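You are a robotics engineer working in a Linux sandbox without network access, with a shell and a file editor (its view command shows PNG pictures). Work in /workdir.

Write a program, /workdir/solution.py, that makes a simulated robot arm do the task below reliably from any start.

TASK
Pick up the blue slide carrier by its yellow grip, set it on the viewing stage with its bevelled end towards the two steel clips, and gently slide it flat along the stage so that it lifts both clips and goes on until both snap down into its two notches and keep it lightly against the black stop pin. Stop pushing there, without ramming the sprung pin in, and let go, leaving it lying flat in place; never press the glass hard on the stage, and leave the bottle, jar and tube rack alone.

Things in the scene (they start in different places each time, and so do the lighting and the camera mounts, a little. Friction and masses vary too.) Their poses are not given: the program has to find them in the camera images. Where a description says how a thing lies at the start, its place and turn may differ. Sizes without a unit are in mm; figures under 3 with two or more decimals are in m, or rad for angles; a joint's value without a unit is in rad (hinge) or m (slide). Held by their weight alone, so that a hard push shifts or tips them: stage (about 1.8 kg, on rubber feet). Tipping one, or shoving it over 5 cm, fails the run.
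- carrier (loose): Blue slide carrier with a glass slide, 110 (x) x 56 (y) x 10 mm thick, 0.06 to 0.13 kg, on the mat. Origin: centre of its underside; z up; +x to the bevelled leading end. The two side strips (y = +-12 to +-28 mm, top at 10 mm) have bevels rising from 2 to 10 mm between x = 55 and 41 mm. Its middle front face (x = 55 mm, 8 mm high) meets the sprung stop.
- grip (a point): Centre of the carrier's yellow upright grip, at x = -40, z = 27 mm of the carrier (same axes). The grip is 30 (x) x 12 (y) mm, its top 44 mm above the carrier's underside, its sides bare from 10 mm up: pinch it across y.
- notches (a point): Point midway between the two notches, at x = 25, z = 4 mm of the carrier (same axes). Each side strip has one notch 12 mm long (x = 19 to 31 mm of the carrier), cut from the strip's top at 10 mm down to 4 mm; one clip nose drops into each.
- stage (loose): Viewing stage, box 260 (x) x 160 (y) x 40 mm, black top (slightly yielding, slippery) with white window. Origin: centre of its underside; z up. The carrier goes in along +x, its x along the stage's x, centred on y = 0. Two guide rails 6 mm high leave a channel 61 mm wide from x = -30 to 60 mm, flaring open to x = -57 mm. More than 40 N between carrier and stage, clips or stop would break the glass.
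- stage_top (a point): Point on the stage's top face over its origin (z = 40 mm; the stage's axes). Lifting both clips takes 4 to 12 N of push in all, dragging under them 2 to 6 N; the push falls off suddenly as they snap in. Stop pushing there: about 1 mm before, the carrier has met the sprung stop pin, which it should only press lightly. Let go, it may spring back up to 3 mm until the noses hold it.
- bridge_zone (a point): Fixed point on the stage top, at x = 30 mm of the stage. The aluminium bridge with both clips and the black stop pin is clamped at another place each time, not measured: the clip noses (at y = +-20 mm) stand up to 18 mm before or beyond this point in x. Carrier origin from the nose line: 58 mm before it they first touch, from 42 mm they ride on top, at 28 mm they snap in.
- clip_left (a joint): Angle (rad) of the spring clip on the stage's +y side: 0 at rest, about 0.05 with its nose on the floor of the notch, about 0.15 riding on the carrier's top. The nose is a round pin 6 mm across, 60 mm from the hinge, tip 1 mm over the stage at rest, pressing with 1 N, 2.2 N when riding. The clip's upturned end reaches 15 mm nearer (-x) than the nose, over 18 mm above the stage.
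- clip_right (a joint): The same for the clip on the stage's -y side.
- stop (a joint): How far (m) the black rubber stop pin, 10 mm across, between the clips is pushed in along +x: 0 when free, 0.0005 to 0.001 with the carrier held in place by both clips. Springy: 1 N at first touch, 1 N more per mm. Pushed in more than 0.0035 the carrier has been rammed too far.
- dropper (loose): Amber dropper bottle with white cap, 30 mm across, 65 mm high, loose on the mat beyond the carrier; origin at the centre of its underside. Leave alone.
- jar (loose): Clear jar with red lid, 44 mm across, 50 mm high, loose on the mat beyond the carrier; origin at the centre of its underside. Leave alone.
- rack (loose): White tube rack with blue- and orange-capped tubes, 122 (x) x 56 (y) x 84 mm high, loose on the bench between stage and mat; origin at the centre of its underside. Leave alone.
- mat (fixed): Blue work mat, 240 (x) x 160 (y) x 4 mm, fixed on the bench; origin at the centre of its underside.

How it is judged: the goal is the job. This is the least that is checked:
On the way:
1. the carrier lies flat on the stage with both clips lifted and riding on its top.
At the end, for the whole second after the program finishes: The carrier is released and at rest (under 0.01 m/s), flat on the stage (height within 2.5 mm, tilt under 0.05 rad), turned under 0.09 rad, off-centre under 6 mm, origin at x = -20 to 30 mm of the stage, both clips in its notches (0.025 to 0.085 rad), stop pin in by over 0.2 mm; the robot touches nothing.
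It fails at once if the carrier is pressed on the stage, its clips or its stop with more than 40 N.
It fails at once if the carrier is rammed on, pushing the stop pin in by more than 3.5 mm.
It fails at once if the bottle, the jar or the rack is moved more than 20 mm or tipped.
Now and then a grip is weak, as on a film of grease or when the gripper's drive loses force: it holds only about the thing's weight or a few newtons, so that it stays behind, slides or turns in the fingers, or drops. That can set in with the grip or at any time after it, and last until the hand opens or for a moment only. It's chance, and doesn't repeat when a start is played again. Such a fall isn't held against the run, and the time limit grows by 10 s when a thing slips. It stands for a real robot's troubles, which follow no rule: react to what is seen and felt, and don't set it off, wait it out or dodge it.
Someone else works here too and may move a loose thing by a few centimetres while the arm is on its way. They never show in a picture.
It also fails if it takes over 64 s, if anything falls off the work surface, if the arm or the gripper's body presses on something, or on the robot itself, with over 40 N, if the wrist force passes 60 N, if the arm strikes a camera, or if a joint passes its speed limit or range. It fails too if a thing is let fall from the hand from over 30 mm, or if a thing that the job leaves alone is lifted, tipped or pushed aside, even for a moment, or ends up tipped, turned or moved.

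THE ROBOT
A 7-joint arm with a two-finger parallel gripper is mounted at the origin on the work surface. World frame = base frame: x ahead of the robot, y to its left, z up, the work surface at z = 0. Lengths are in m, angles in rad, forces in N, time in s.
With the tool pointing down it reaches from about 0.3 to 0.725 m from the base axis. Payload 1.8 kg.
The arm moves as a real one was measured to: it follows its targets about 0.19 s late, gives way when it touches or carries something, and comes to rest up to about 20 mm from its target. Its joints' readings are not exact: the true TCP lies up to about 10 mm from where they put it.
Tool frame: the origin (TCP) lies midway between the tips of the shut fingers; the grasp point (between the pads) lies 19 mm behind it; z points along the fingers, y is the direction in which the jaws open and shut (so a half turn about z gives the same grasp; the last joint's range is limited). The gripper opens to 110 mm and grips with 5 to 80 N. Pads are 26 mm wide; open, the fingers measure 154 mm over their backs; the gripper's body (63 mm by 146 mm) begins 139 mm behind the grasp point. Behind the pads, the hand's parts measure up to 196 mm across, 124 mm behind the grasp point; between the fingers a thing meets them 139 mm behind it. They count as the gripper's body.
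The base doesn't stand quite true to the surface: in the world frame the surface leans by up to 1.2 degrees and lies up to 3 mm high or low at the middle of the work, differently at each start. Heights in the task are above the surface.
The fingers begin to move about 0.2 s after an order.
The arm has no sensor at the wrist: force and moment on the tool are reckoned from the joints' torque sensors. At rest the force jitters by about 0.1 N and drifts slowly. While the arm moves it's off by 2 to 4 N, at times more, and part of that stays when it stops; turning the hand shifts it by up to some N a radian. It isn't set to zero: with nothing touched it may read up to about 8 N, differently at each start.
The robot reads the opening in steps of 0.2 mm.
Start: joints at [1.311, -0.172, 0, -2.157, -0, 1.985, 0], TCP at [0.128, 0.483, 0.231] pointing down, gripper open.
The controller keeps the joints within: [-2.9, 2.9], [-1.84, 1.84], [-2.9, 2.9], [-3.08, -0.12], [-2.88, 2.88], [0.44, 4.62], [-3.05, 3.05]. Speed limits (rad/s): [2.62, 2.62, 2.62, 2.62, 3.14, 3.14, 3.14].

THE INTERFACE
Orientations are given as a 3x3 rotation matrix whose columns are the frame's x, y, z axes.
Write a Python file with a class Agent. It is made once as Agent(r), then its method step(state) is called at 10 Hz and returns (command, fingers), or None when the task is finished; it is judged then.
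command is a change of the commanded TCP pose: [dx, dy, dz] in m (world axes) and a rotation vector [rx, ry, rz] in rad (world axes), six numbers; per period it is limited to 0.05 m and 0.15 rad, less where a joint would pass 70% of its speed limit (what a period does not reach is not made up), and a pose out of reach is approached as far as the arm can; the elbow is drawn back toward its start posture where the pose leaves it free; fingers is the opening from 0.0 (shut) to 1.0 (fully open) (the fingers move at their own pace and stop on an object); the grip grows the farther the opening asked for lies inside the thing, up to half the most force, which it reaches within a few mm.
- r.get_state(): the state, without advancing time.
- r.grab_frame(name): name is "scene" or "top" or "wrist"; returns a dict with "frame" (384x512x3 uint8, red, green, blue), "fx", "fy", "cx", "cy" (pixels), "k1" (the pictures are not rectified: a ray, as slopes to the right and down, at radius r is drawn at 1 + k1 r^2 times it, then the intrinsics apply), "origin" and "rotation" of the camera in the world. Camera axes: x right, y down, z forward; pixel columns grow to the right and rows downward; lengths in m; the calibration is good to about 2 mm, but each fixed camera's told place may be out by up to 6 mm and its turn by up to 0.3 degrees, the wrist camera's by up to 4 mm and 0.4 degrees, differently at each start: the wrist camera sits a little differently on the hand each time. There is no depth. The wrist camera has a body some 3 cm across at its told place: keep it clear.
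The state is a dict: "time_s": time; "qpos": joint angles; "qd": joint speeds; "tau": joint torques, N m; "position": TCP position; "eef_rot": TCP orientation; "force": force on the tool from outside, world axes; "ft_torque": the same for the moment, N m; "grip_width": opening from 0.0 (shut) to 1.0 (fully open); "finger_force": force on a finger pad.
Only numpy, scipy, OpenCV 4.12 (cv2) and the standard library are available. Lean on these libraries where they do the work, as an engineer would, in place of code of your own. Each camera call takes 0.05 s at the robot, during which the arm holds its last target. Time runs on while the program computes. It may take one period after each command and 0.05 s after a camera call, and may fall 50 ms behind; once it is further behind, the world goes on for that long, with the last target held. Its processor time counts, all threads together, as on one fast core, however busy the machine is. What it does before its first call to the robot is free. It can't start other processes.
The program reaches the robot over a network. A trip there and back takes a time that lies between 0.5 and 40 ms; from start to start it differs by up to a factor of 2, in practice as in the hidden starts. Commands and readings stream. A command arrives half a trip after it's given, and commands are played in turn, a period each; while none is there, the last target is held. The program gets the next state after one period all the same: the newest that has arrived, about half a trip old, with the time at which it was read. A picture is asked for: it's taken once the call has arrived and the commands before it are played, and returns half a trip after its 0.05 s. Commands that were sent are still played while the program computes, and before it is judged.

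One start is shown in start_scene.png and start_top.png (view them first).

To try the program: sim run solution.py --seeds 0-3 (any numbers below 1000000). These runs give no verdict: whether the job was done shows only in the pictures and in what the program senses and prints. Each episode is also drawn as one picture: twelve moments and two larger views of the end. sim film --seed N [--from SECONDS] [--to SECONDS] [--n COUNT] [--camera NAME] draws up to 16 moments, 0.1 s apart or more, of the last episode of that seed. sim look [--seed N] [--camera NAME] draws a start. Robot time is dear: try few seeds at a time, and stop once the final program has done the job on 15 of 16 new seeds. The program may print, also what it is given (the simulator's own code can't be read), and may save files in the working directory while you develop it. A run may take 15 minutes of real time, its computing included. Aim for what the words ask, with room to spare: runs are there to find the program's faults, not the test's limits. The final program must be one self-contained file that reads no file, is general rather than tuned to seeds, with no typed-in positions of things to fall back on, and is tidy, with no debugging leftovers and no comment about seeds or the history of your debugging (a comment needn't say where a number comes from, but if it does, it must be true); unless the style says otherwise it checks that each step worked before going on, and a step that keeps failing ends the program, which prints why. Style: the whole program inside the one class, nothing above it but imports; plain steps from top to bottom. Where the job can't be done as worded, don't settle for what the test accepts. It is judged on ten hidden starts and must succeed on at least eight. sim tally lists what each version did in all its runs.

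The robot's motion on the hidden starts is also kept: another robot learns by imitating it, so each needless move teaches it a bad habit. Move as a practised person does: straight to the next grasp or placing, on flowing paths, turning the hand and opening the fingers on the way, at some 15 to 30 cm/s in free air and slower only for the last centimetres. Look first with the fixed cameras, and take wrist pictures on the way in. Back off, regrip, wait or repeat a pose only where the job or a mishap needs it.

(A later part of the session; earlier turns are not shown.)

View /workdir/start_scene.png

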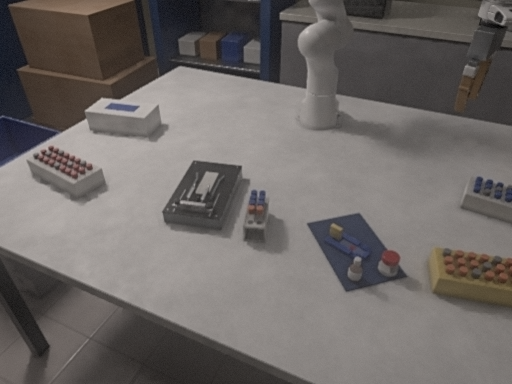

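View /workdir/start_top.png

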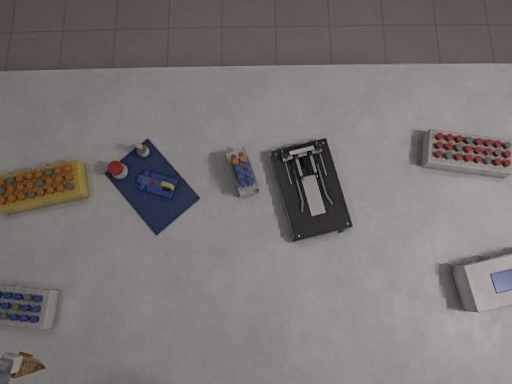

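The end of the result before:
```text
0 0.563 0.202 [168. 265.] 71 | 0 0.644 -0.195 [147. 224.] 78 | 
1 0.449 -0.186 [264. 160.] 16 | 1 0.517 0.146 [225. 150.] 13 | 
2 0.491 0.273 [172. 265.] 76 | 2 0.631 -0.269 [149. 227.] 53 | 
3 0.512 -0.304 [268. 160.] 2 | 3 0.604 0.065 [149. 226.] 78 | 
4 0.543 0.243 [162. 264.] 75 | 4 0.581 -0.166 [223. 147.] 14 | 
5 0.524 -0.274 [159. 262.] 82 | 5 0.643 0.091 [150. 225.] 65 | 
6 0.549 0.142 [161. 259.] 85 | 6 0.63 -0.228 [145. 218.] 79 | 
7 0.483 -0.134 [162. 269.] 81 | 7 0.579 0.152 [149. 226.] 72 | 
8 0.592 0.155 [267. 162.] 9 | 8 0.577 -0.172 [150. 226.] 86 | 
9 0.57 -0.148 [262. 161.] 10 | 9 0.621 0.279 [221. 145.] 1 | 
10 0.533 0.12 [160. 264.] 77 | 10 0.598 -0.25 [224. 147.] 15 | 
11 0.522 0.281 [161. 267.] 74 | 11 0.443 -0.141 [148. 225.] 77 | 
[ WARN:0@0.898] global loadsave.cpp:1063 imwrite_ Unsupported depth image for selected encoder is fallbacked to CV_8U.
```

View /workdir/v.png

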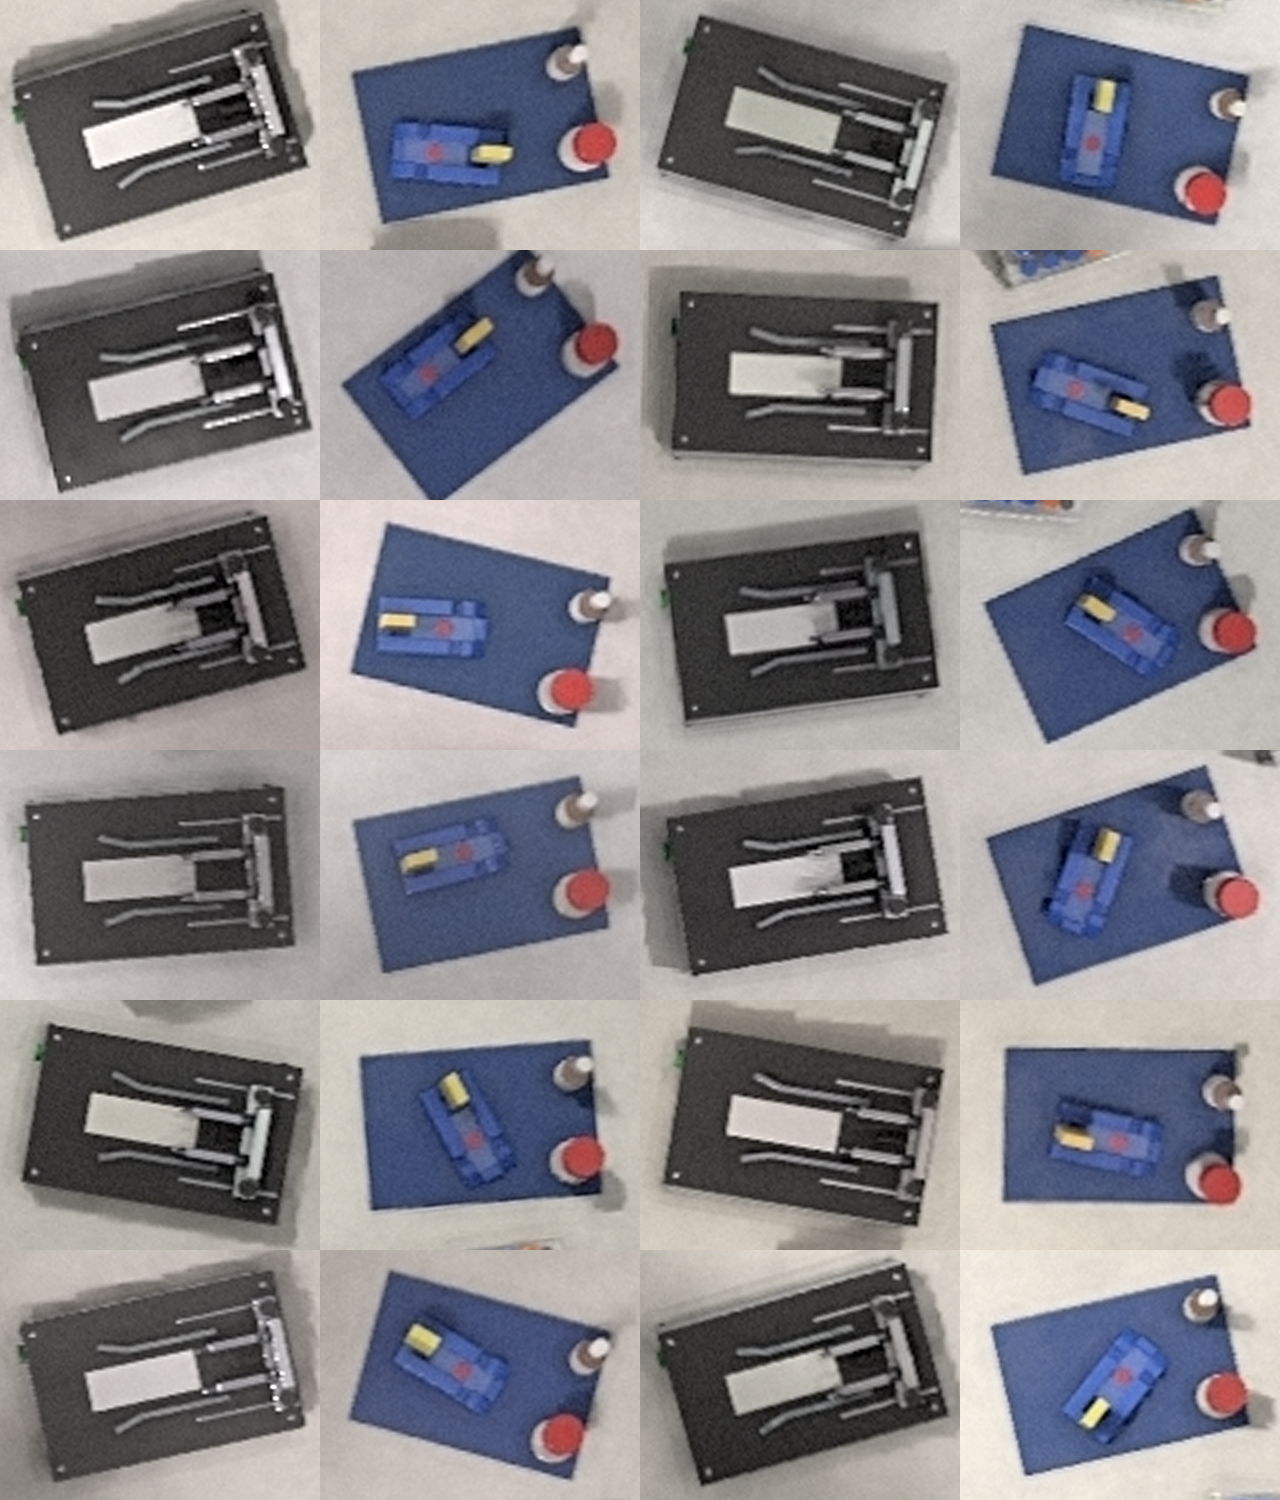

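```bash
cd /workdir; cat > probe1.py <<'E'
import numpy as np, pickle, cv2
from scipy.spatial.transform import Rotation as Rot
def project(c,P):
    p=(P-c['origin'])@c['rotation']; s=p[...,:2]/p[...,2:]
    s=s*(1+c['k1']*(s*s).sum(-1,keepdims=True)); return s*[c['fx'],c['fy']]+[c['cx'],c['cy']]
def down(y): return np.array([[np.cos(y),np.sin(y),0],[np.sin(y),-np.cos(y),0],[0,0,-1]])
class Agent:
    def __init__(s,r):
        s.r=r; s.g=s.run(); s.log=[]; s.pics=[]; s.f=1
    def step(s,st):
        s.st=st
        o=next(s.g,None)
        s.log.append((st,s.p.copy(),s.R.copy()))
        if o is None: pickle.dump((s.log,s.pics),open('/workdir/data/p1.pkl','wb'))
        return o
    def cmd(s,p,R):
        c=np.r_[p-s.p,Rot.from_matrix(R@s.R.T).as_rotvec()]; s.p=np.array(p);s.R=R; return c,s.f
    def move(s,p,R,T,lin=False):
        p0=s.p;R0=s.R;w=Rot.from_matrix(R@R0.T).as_rotvec();n=int(T*10)
        for i in range(1,n+1):
            u=i/n; u=u if lin else u*u*(3-2*u)
            yield s.cmd(p0+(p-p0)*u,Rot.from_rotvec(w*u).as_matrix()@R0)
    def wait(s,T):
        for i in range(int(T*10)): yield s.cmd(s.p,s.R)
    def pic(s): s.pics.append((s.r.grab_frame('wrist'),s.r.get_state(),s.st))
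    def run(s):
        s.p=s.st['position'].copy();s.R=s.st['eef_rot'].copy()
        s.pic()
        g=np.array([.49,-.17,0]);R=down(.05);s.f=.45
        yield from s.move(np.array([.45,.2,.2]),down(.7),1.6)
        s.pic()
        yield from s.move(g+[0,0,.15],R,2); s.pic()
        yield from s.wait(1); s.pic()
        yield from s.move(g+[0,0,.075],R,1)
        yield from s.wait(1); s.pic()
        s.f=.11
        yield from s.move(g+[0,0,.16],R,1)
        a=-.27;R=down(a);d=np.array([np.cos(a),np.sin(a),0]);c=np.array([.543,.243,0])
        yield from s.move(c-.1*d+[0,0,.15],R,2)
        yield from s.wait(1); s.pic()
        yield from s.move(c-.12*d+[0,0,.075],R,1);s.f=0
        yield from s.wait(1.5); s.pic()
        yield from s.move(s.p+.04*d,R,2,True); s.pic()
        yield from s.move(s.p+.015*d,R,3,True)
        yield from s.wait(1.5); s.pic()
        yield from s.move(s.p-.01*d,R,3,True)
        yield from s.wait(1)
        n=np.array([-d[1],d[0],0])
        yield from s.move(c-.05*d+[0,0,.12],R,1)
        R2=Rot.from_rotvec(d*-.6).as_matrix()@down(a+1.57)
        yield from s.move(c+.05*d+.07*n+[0,0,.12],R2,2.5)
        yield from s.move(c+.05*d+.10*n+[0,0,.075],R2,1)
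        yield from s.wait(1); s.pic()
        yield from s.move(c+.05*d+.0*n+[0,0,.13],Rot.from_rotvec(d*-.3).as_matrix()@down(a+1.57),1.5)
        yield from s.wait(1); s.pic()
E
sim run probe1.py --seeds 4
cat > v1.py <<'E'
import pickle,cv2,numpy as np
log,pics=pickle.load(open('data/p1.pkl','rb'))
ims=[cv2.resize(np.clip(p[0]['frame']*1.4,0,255).astype(np.uint8),None,fx=2,fy=2,interpolation=cv2.INTER_CUBIC) for p in pics]
cv2.imwrite('v.png',np.vstack([np.hstack([ims[3],ims[4]]),np.hstack([ims[5],ims[6]])])[...,::-1])
cv2.imwrite('v2.png',np.vstack([np.hstack([ims[7],ims[8]]),np.hstack([ims[9],ims[10]])])[...,::-1])
np.set_printoptions(precision=4,suppress=True,linewidth=200)
for c,s,s0 in pics: print(s0['time_s'],s['time_s'],s['eef_rot'].T@(c['origin']-s['position']),s['grip_width'],c.keys())
print(s['eef_rot'].T@c['rotation'])
from scipy.spatial.transform import Rotation as Rot
np.set_printoptions(precision=1)
for s,p,R in log[:260:2]: print('%.2f'%s['time_s'],p*1e3,(s['position']-p)*1e3,Rot.from_matrix(s['eef_rot']@R.T).as_rotvec()*1e3,s['force'])
E
python3 v1.py; python3 -c "import matplotlib"
```

View /workdir/v.png

View /workdir/v2.png

```text
seed 4: ran (33.62 s)
  peaks (forces smoothed over 0.04 s; joint_speed as a share of its limit): {'wrist_N': 5.13, 'joint_speed': 0.46}
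seed 4 drawn, picture: /workdir/pics/film_13_4.png
1 run
0.0 0.0583 [ 0.0826 -0.0171 -0.2212] 0.9993846153846154 dict_keys(['frame', 'fx', 'fy', 'cx', 'cy', 'k1', 'origin', 'rotation'])
1.6583 1.725 [ 0.081  -0.0256 -0.2222] 0.44930316742081444 dict_keys(['frame', 'fx', 'fy', 'cx', 'cy', 'k1', 'origin', 'rotation'])
3.725 3.7917 [ 0.0819 -0.0229 -0.2223] 0.44930316742081444 dict_keys(['frame', 'fx', 'fy', 'cx', 'cy', 'k1', 'origin', 'rotation'])
4.7917 4.8583 [ 0.0826 -0.017  -0.2212] 0.44930316742081444 dict_keys(['frame', 'fx', 'fy', 'cx', 'cy', 'k1', 'origin', 'rotation'])
6.8583 6.925 [ 0.0826 -0.017  -0.2212] 0.44930316742081444 dict_keys(['frame', 'fx', 'fy', 'cx', 'cy', 'k1', 'origin', 'rotation'])
10.925 10.9917 [ 0.0826 -0.0171 -0.2212] 0.10917647058823529 dict_keys(['frame', 'fx', 'fy', 'cx', 'cy', 'k1', 'origin', 'rotation'])
13.4917 13.5583 [ 0.0826 -0.0171 -0.2212] 0.004199095022624434 dict_keys(['frame', 'fx', 'fy', 'cx', 'cy', 'k1', 'origin', 'rotation'])
15.5583 15.625 [ 0.0815 -0.017  -0.2212] 0.004199095022624434 dict_keys(['frame', 'fx', 'fy', 'cx', 'cy', 'k1', 'origin', 'rotation'])
20.125 20.1917 [ 0.0826 -0.0171 -0.2212] 0.004199095022624434 dict_keys(['frame', 'fx', 'fy', 'cx', 'cy', 'k1', 'origin', 'rotation'])
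29.6917 29.7583 [ 0.0827 -0.0171 -0.2212] 0.004199095022624434 dict_keys(['frame', 'fx', 'fy', 'cx', 'cy', 'k1', 'origin', 'rotation'])
32.2583 32.325 [ 0.0826 -0.017  -0.2212] 0.004199095022624434 dict_keys(['frame', 'fx', 'fy', 'cx', 'cy', 'k1', 'origin', 'rotation'])
[[ 0.0002 -0.9694 -0.2453]
 [ 1.     -0.0001  0.0012]
 [-0.0012 -0.2453  0.9694]]
0.00 [131.8 479.  229.4] [-3.6  3.2  0.3] [-0.   0.   6.9] [-3.9 -1.3 -0.6]
0.26 [157.9 456.2 227. ] [-29.4  25.8   2.6] [-0.5  0.4 55.7] [-4.5 -0.3 -0.1]
0.46 [202.8 416.7 222.8] [-62.1  56.7   2.7] [ -8.    6.2 111.9] [-5.   2.7 -1. ]
0.66 [259.1 367.4 217.6] [-79.3  75.9   2.9] [-18.3  13.2 137.2] [-3.4  3.5 -0.7]
0.86 [319.1 314.8 212.1] [-83.3  80.4   5.7] [-20.9  16.8 148.7] [-2.8  2.  -1.1]
1.06 [375.4 265.5 206.9] [-80.   74.7   7. ] [-14.6  17.8 142.9] [-1.9  1.6 -1.7]
1.26 [420.3 226.  202.7] [-69.8  60.4   6.7] [ -4.4  16.9 118.1] [-2.9  3.4 -1.8]
1.46 [446.4 203.2 200.3] [-52.4  36.6   4.2] [ 8.3 13.9 73.3] [-3.5  1.2  0.4]
1.66 [450.3 197.3 199.6] [-23.2   9.6   1.2] [ 4.   8.3 21. ] [-0.1 -0.5 -1.4]
1.93 [452.4 177.5 197. ] [-8.5 15.7  0.5] [-9.4  6.5 28.9] [-4.4  3.1 -0.2]
2.12 [456.2 142.2 192.2] [-9.1 43.7  4.7] [-11.7   7.1  75. ] [-3.8  3.3 -1. ]
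2.33 [461.3  95.8 185.9] [-7.2 63.9  7.7] [-13.1  13.5 101.7] [-2.7  2.8  1.9]
2.52 [467.   42.7 178.7] [-6.7 76.8  7.2] [-10.1  21.  118.3] [-2.3  4.2 -0.7]
2.73 [473.  -12.7 171.3] [-7.2 81.7  7.9] [ -3.7  22.7 125.6] [-5.   4.4  0.7]
2.92 [478.7 -65.8 164.1] [-8.6 79.7  9.1] [  2.6  19.3 123.1] [-1.8  3.4  0.3]
3.12 [ 483.8 -112.2  157.8] [-11.4  72.6  11.3] [  8.2  10.5 111.3] [-2.3  4.1  0.5]
3.33 [ 487.6 -147.5  153. ] [-14.9  57.5   8.4] [ 2.2  6.4 90.9] [-0.8  3.   0.8]
3.52 [ 489.7 -167.3  150.4] [-14.7  36.7   5. ] [-3.3  7.3 56.6] [-3.   3.3 -0.2]
3.73 [ 490. -170.  150.] [-11.7  12.1   1.1] [-4.6  9.2 13.3] [-2.5  2.7  1. ]
3.99 [ 490. -170.  150.] [-9.3 -0.1 -1.6] [-6.5 12.8 -7.6] [-1.9  4.3 -0.7]
4.19 [ 490. -170.  150.] [-8.   2.2 -1.4] [-6.5 12.2 -5. ] [-3.1  1.7 -0. ]
4.39 [ 490. -170.  150.] [-7.7  2.4 -1. ] [-7.  11.5 -5.6] [-2.1  1.4 -0.5]
4.59 [ 490. -170.  150.] [-7.8  1.9 -0.7] [-7.5 11.2 -7.5] [-2.1  2.5 -0.5]
4.79 [ 490.  -170.   147.9] [-7.8  1.9  1.4] [-7.8 11.3 -8.2] [-1.9  2.  -0.2]
5.06 [ 490.  -170.   133.8] [-8.   1.9 15.2] [-7.8 12.  -8.4] [-2.   2.9 -0.4]
5.26 [ 490.  -170.   112.5] [-6.1  1.2 31.5] [-8.1 11.4 -8.4] [-2.2  1.7  2.9]
5.46 [ 490.  -170.    91.2] [-4.3  0.6 35.5] [-8.9 11.5 -8.2] [-1.   2.5  3. ]
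5.66 [ 490.  -170.    77.1] [-4.7  0.7 25.7] [-9.  14.9 -7.7] [-3.2  3.8 -0.5]
5.86 [ 490. -170.   75.] [-5.2  0.6  8.2] [-9.1 17.9 -7.6] [0.3 2.  0.8]
6.06 [ 490. -170.   75.] [-5.2  0.3 -0.4] [-9.3 20.1 -7.6] [-1.1  3.9 -1.4]
6.26 [ 490. -170.   75.] [-4.7  0.2 -0.7] [-8.8 18.7 -7.9] [-1.   2.9 -0. ]
6.46 [ 490. -170.   75.] [-4.6  0.4 -0.8] [-7.8 18.2 -8. ] [-1.6  2.   0.4]
6.66 [ 490. -170.   75.] [-4.5  0.6 -0.9] [-6.9 17.9 -8. ] [-1.8  1.3  1. ]
6.86 [ 490.  -170.    77.4] [-4.4  0.8 -3.3] [-6.  17.6 -8. ] [-0.8  1.3  1. ]
7.12 [ 490.  -170.    93.4] [ -4.4   1.  -19.4] [-5.1 17.4 -8.2] [-0.4  0.9  1. ]
7.33 [ 490.  -170.   117.5] [ -1.8   0.6 -40.3] [-6.  10.5 -7.9] [-1.3  4.2 -1.6]
7.53 [ 490.  -170.   141.6] [  3.6   0.1 -47. ] [-6.  -3.6 -7.8] [-1.9  2.9 -3.3]
7.72 [ 490.  -170.   157.6] [  5.4   1.1 -35.7] [-1.5 -9.9 -7.7] [-1.   4.3 -3.5]
7.92 [ 489.7 -166.8  159.9] [  5.9  -1.1 -14.6] [  1.6 -15.1  -5.2] [-2.8  4.4 -0.6]
8.12 [ 487.4 -143.3  159.4] [  7.9 -23.6  -4.4] [  2.4 -17.3  13.2] [-2.1  2.  -2.6]
8.32 [ 483.2 -101.3  158.4] [ 13.  -55.3  -3.9] [  3.1 -12.5  43.2] [-3.3  1.5 -0.5]
8.53 [477.8 -46.1 157.2] [ 17.7 -79.1  -4.9] [ 3.9 -4.7 61.7] [-2.7  0.9 -1.7]
8.72 [471.6  17.  155.7] [ 19.2 -91.2  -3.9] [ 0.6  2.1 76.9] [-1.7  0.1 -0.5]
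8.93 [465.1  82.7 154.3] [ 18.1 -95.   -2.2] [-5.4  5.4 86.5] [-4.   0.8 -0.9]
9.12 [458.8 145.8 152.8] [ 15.  -91.8  -1.2] [-7.6  6.5 87.5] [-2.8  2.8 -1.2]
9.32 [453.4 201.  151.6] [  8.3 -83.7  -0.9] [-11.8   6.7  81.3] [-0.5  2.5  0.2]
9.53 [449.3 243.  150.6] [ -0.  -70.3   0.8] [-16.9   0.9  68. ] [-1.7  2.7 -1.8]
9.72 [446.9 266.5 150.1] [ -4.5 -45.6   1.7] [-9.8 -1.9 46.4] [-1.8  2.5 -2.5]
9.93 [446.6 269.7 150. ] [ -7.5 -14.6  -0.1] [ 1.3  2.8 20.8] [-1.2  5.2 -0.8]
10.12 [446.6 269.7 150. ] [-7.7 -0.5 -2.1] [ 4.9  6.4 10.1] [-2.5  2.   0. ]
10.32 [446.6 269.7 150. ] [-6.2 -0.5 -2.4] [5.5 7.  6. ] [-2.9  2.9  0.5]
10.53 [446.6 269.7 150. ] [-5.3 -1.5 -2.1] [5.9 6.4 4.1] [-3.6  3.1  1.4]
10.72 [446.6 269.7 150. ] [-5.5 -1.2 -2. ] [6.2 6.4 4.9] [-3.6  3.5  0.3]
10.93 [446.1 269.8 147.9] [-5.  -1.1  0.2] [6.4 6.2 5.1] [-3.6  3.8  0.3]
11.19 [442.5 270.8 133.8] [-1.5 -2.1 14.2] [6.4 6.6 5. ] [-3.1  3.8  0.9]
11.39 [437.  272.3 112.5] [ 2.2 -2.9 30.7] [ 3.4 12.6  4.6] [-2.1  5.   2.1]
11.59 [431.5 273.9  91.2] [ 4.1 -2.3 34.7] [ 2.5 15.4  4.3] [-0.7  2.8  1.2]
11.79 [427.9 274.9  77.1] [ 1.6 -1.6 24.9] [ 1.1 18.6  4.5] [-0.5  3.3  0.7]
11.99 [427.3 275.   75. ] [-3.2 -0.7  7.7] [-0.1 20.9  4.5] [-1.   3.4 -0.1]
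12.19 [427.3 275.   75. ] [-5.5 -0.4 -0.5] [-0.7 22.2  4.5] [-0.1  5.4 -0.6]
12.39 [427.3 275.   75. ] [-4.9 -0.4 -0.7] [-0.3 20.7  3.9] [-0.4  5.5  1.5]
12.59 [427.3 275.   75. ] [-4.7 -0.6 -0.7] [-0.6 20.2  3.7] [-0.5  5.6  0.3]
12.79 [427.3 275.   75. ] [-4.7 -0.6 -0.7] [-1.  19.9  3.8] [-0.5  5.2  0.9]
12.99 [427.3 275.   75. ] [-4.6 -0.7 -0.7] [-1.4 19.7  3.8] [-0.7  5.1  0.8]
13.19 [427.3 275.   75. ] [-4.5 -0.8 -0.8] [-1.8 19.4  3.8] [-1.1  5.6  1.3]
13.39 [427.3 275.   75. ] [-4.5 -0.8 -0.8] [-2.1 19.2  3.8] [-0.6  5.9  1.6]
13.66 [431.2 273.9  75. ] [-8.3  0.1 -0.8] [-2.5 19.   3.8] [-0.8  6.   1.5]
13.86 [435.1 272.9  75. ] [-11.2   0.3  -0.7] [-2.3 18.1  1.5] [-0.8  5.1  0.1]
14.06 [438.9 271.8  75. ] [-13.   -0.9  -0.6] [-1.8 16.8 -4.2] [-1.9  3.9  1.4]
14.26 [442.8 270.7  75. ] [-14.3  -1.6  -0. ] [-1.1 15.  -9.7] [-1.5  5.8 -2. ]
14.46 [446.6 269.7  75. ] [-14.4  -1.2   0.5] [ -0.1  12.9 -14.2] [-1.7  4.5 -0.8]
14.66 [450.5 268.6  75. ] [-14.2  -0.8   0.3] [  0.3  11.6 -17.6] [-1.8  4.7  0.4]
14.86 [454.3 267.5  75. ] [-13.9  -0.6   0. ] [  1.2  10.5 -18.3] [-2.7  4.4 -0.2]
15.06 [458.2 266.5  75. ] [-13.5  -0.3  -0.1] [  2.1   9.1 -18.4] [-2.3  1.2 -0.4]
15.26 [462.  265.4  75. ] [-13.1  -0.   -0.2] [  3.1   7.7 -18.2] [-1.4  3.3 -2.3]
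15.46 [465.9 264.3  75. ] [-12.7   0.2  -0.3] [  3.9   6.1 -18.1] [-3.2  4.7  0.5]
15.72 [466.9 264.1  75. ] [-8.3 -0.4 -0.5] [  4.9   4.1 -17.9] [-2.2  4.1  0.4]
15.93 [467.8 263.8  75. ] [-7.4 -0.3 -0.8] [  5.1   3.8 -17.8] [-2.7  3.2  1.1]
16.12 [468.8 263.5  75. ] [-7.4 -0.1 -0.8] [  5.2   3.3 -17.5] [-3.3  4.1 -0.3]
16.32 [469.8 263.3  75. ] [-7.3 -0.1 -0.7] [  5.4   2.6 -17.4] [-5.   2.1 -1. ]
16.52 [470.7 263.   75. ] [-7.2 -0.1 -0.7] [  5.5   2.2 -17.3] [-3.3  3.8 -0.1]
16.73 [471.7 262.7  75. ] [-7.  -0.  -0.8] [  5.6   1.7 -17.2] [-2.5  3.9 -0.2]
16.93 [472.6 262.5  75. ] [-6.9  0.  -0.8] [  5.7   1.2 -17.1] [-3.6  2.9 -0.7]
17.12 [473.6 262.2  75. ] [-6.8  0.  -0.9] [  5.8   0.8 -17. ] [-4.4  4.  -0.1]
17.32 [474.6 261.9  75. ] [-6.7  0.1 -0.9] [  5.9   0.3 -17. ] [-3.6  3.7  0. ]
17.52 [475.5 261.7  75. ] [-6.6  0.1 -0.9] [  6.1  -0.2 -16.9] [-1.8  4.9 -0.5]
17.73 [476.5 261.4  75. ] [-6.4  0.2 -0.9] [  6.2  -0.6 -16.9] [-1.5  5.1 -0.8]
17.93 [477.5 261.1  75. ] [-6.3  0.2 -1. ] [  6.4  -1.1 -16.8] [-1.8  4.7 -0.4]
18.12 [478.4 260.9  75. ] [-6.2  0.3 -1. ] [  6.5  -1.6 -16.7] [-0.7  3.6  0.2]
18.32 [479.4 260.6  75. ] [-6.1  0.4 -1. ] [  6.7  -2.1 -16.6] [-1.   2.4 -0.7]
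18.52 [480.4 260.3  75. ] [-6.   0.5 -1. ] [  6.8  -2.6 -16.5] [-1.5  2.  -0.9]
18.73 [480.4 260.3  75. ] [-4.9  0.3 -1.1] [  6.9  -3.1 -16.5] [-3.1  3.  -1. ]
18.93 [480.4 260.3  75. ] [-4.3  0.2 -1.2] [  7.   -3.2 -16.4] [-3.3  3.2  0.2]
19.12 [480.4 260.3  75. ] [-4.3  0.3 -1.2] [  7.   -3.2 -16.3] [-3.1  2.8 -0. ]
19.32 [480.4 260.3  75. ] [-4.2  0.3 -1.2] [  6.9  -3.2 -16.3] [-3.1  2.9 -0.1]
19.52 [480.4 260.3  75. ] [-4.2  0.2 -1.2] [  7.   -3.2 -16.4] [-3.  3. -0.]
19.73 [480.4 260.3  75. ] [-4.2  0.2 -1.2] [  6.9  -3.2 -16.3] [-3.   3.2  0.1]
19.93 [480.4 260.3  75. ] [-4.2  0.2 -1.2] [  6.9  -3.2 -16.4] [-3.2  3.7  0.1]
20.12 [480.  260.4  75. ] [-3.9  0.1 -1.2] [  6.9  -3.2 -16.4] [-3.2  3.6 -0.2]
20.39 [479.4 260.6  75. ] [-3.2 -0.1 -1.2] [  6.9  -3.3 -16.3] [-3.   4.  -0.1]
20.59 [478.7 260.8  75. ] [-2.8  0.1 -1.2] [  6.9  -3.3 -15.6] [-2.3  3.7  0.2]
20.79 [478.1 261.   75. ] [-2.3  0.3 -1.2] [  6.9  -3.2 -14.8] [-2.9  3.5 -0. ]
20.99 [477.5 261.1  75. ] [-1.9  0.5 -1.2] [  6.9  -3.3 -14.1] [-3.3  3.9  0.4]
21.19 [476.8 261.3  75. ] [-1.4  0.6 -1.2] [  6.9  -3.3 -13.4] [-4.1  3.7  1. ]
21.39 [476.2 261.5  75. ] [-1.   0.8 -1.2] [  6.9  -3.2 -12.6] [-3.9  3.5  0.5]
21.59 [475.5 261.7  75. ] [-0.5  1.  -1.2] [  6.9  -3.3 -11.9] [-3.7  4.3  1.2]
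21.79 [474.9 261.8  75. ] [-0.1  1.1 -1.2] [  6.9  -3.2 -11.2] [-2.8  4.2  2. ]
21.99 [474.3 262.   75. ] [ 0.3  1.3 -1.2] [  6.9  -3.2 -10.3] [-2.3  4.4  1.6]
22.19 [473.6 262.2  75. ] [ 0.8  1.5 -1.2] [ 6.9 -3.2 -9.6] [-1.9  4.2  1.5]
22.39 [473.  262.4  75. ] [ 1.3  1.7 -1.2] [ 6.9 -3.3 -8.9] [-1.2  5.   1.3]
22.59 [472.3 262.6  75. ] [ 1.7  1.9 -1.2] [ 6.9 -3.2 -8.1] [-1.5  4.2  0.9]
22.79 [471.7 262.7  75. ] [ 2.1  2.  -1.2] [ 6.9 -3.2 -7.4] [-1.2  4.4  0.1]
22.99 [471.  262.9  75. ] [ 2.6  2.3 -1.2] [ 7.  -3.2 -6.6] [-0.4  3.8 -0.3]
23.19 [470.7 263.   75. ] [ 2.6  2.5 -1.2] [ 6.9 -3.1 -5.8] [-0.9  3.1  1. ]
23.39 [470.7 263.   75. ] [ 2.2  2.7 -1.4] [ 6.6 -2.7 -5.1] [-1.6  2.3  1.2]
23.59 [470.7 263.   75. ] [ 2.1  2.7 -1.5] [ 6.6 -2.6 -5. ] [-1.3  2.5  1.3]
23.79 [470.7 263.   75. ] [ 2.1  2.7 -1.5] [ 6.6 -2.6 -4.9] [-1.4  2.4  1.1]
23.99 [470.7 263.   75. ] [ 2.1  2.7 -1.5] [ 6.6 -2.6 -4.9] [-1.5  2.6  1. ]
24.19 [471.4 262.8  76.3] [ 1.4  2.9 -2.8] [ 6.6 -2.5 -4.9] [-1.5  2.4  1.3]
24.39 [475.9 261.6  84.7] [ -3.1   4.2 -11.2] [ 6.6 -2.6 -5. ] [-1.7  2.9  1.1]
24.59 [482.8 259.7  97.5] [ -8.5   5.2 -23.3] [ 7.  -4.  -7.5] [-2.2  3.9 -0.2]
24.79 [489.6 257.8 110.3] [ -9.4   6.3 -28.4] [  7.   -5.7 -12.9] [-1.7  3.2 -2.6]
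24.99 [494.1 256.5 118.7] [ -6.3   6.5 -22.8] [  7.1  -8.  -14.2] [-2.9  4.  -0.3]
25.19 [495.3 256.5 120. ] [ -1.5   5.5 -11.8] [  8.8 -12.6 -21.2] [-2.   4.4 -1.5]
25.39 [499.4 258.  120. ] [-3.2  3.8 -6.7] [ 19.8 -32.3 -71.1] [-2.8  2.5 -1.6]
25.59 [506.8 260.6 120. ] [-12.4   0.2  -3.8] [  35.2  -57.7 -136.8] [-1.2  4.4 -1.9]
25.79 [516.8 264.1 120. ] [-20.9  -2.7   0.2] [  51.4  -80.8 -195.2] [-2.2  3.3 -1.2]
25.99 [528.8 268.4 120. ] [-25.1  -5.9   1.2] [  61.4  -99.1 -240.3] [-4.   3.9 -0. ]
26.19 [542.  273.1 120. ] [-27.6  -7.9   0.9] [  66.6 -111.7 -269.6] [-2.2  1.7 -2.3]
26.39 [555.8 278.  120. ] [-29.4  -8.2   0.7] [  70.  -117.7 -283.7] [-4.4  3.  -0.8]
Traceback (most recent call last):
  File "<string>", line 1, in <module>
    import matplotlib
ModuleNotFoundError: No module named 'matplotlib'
```

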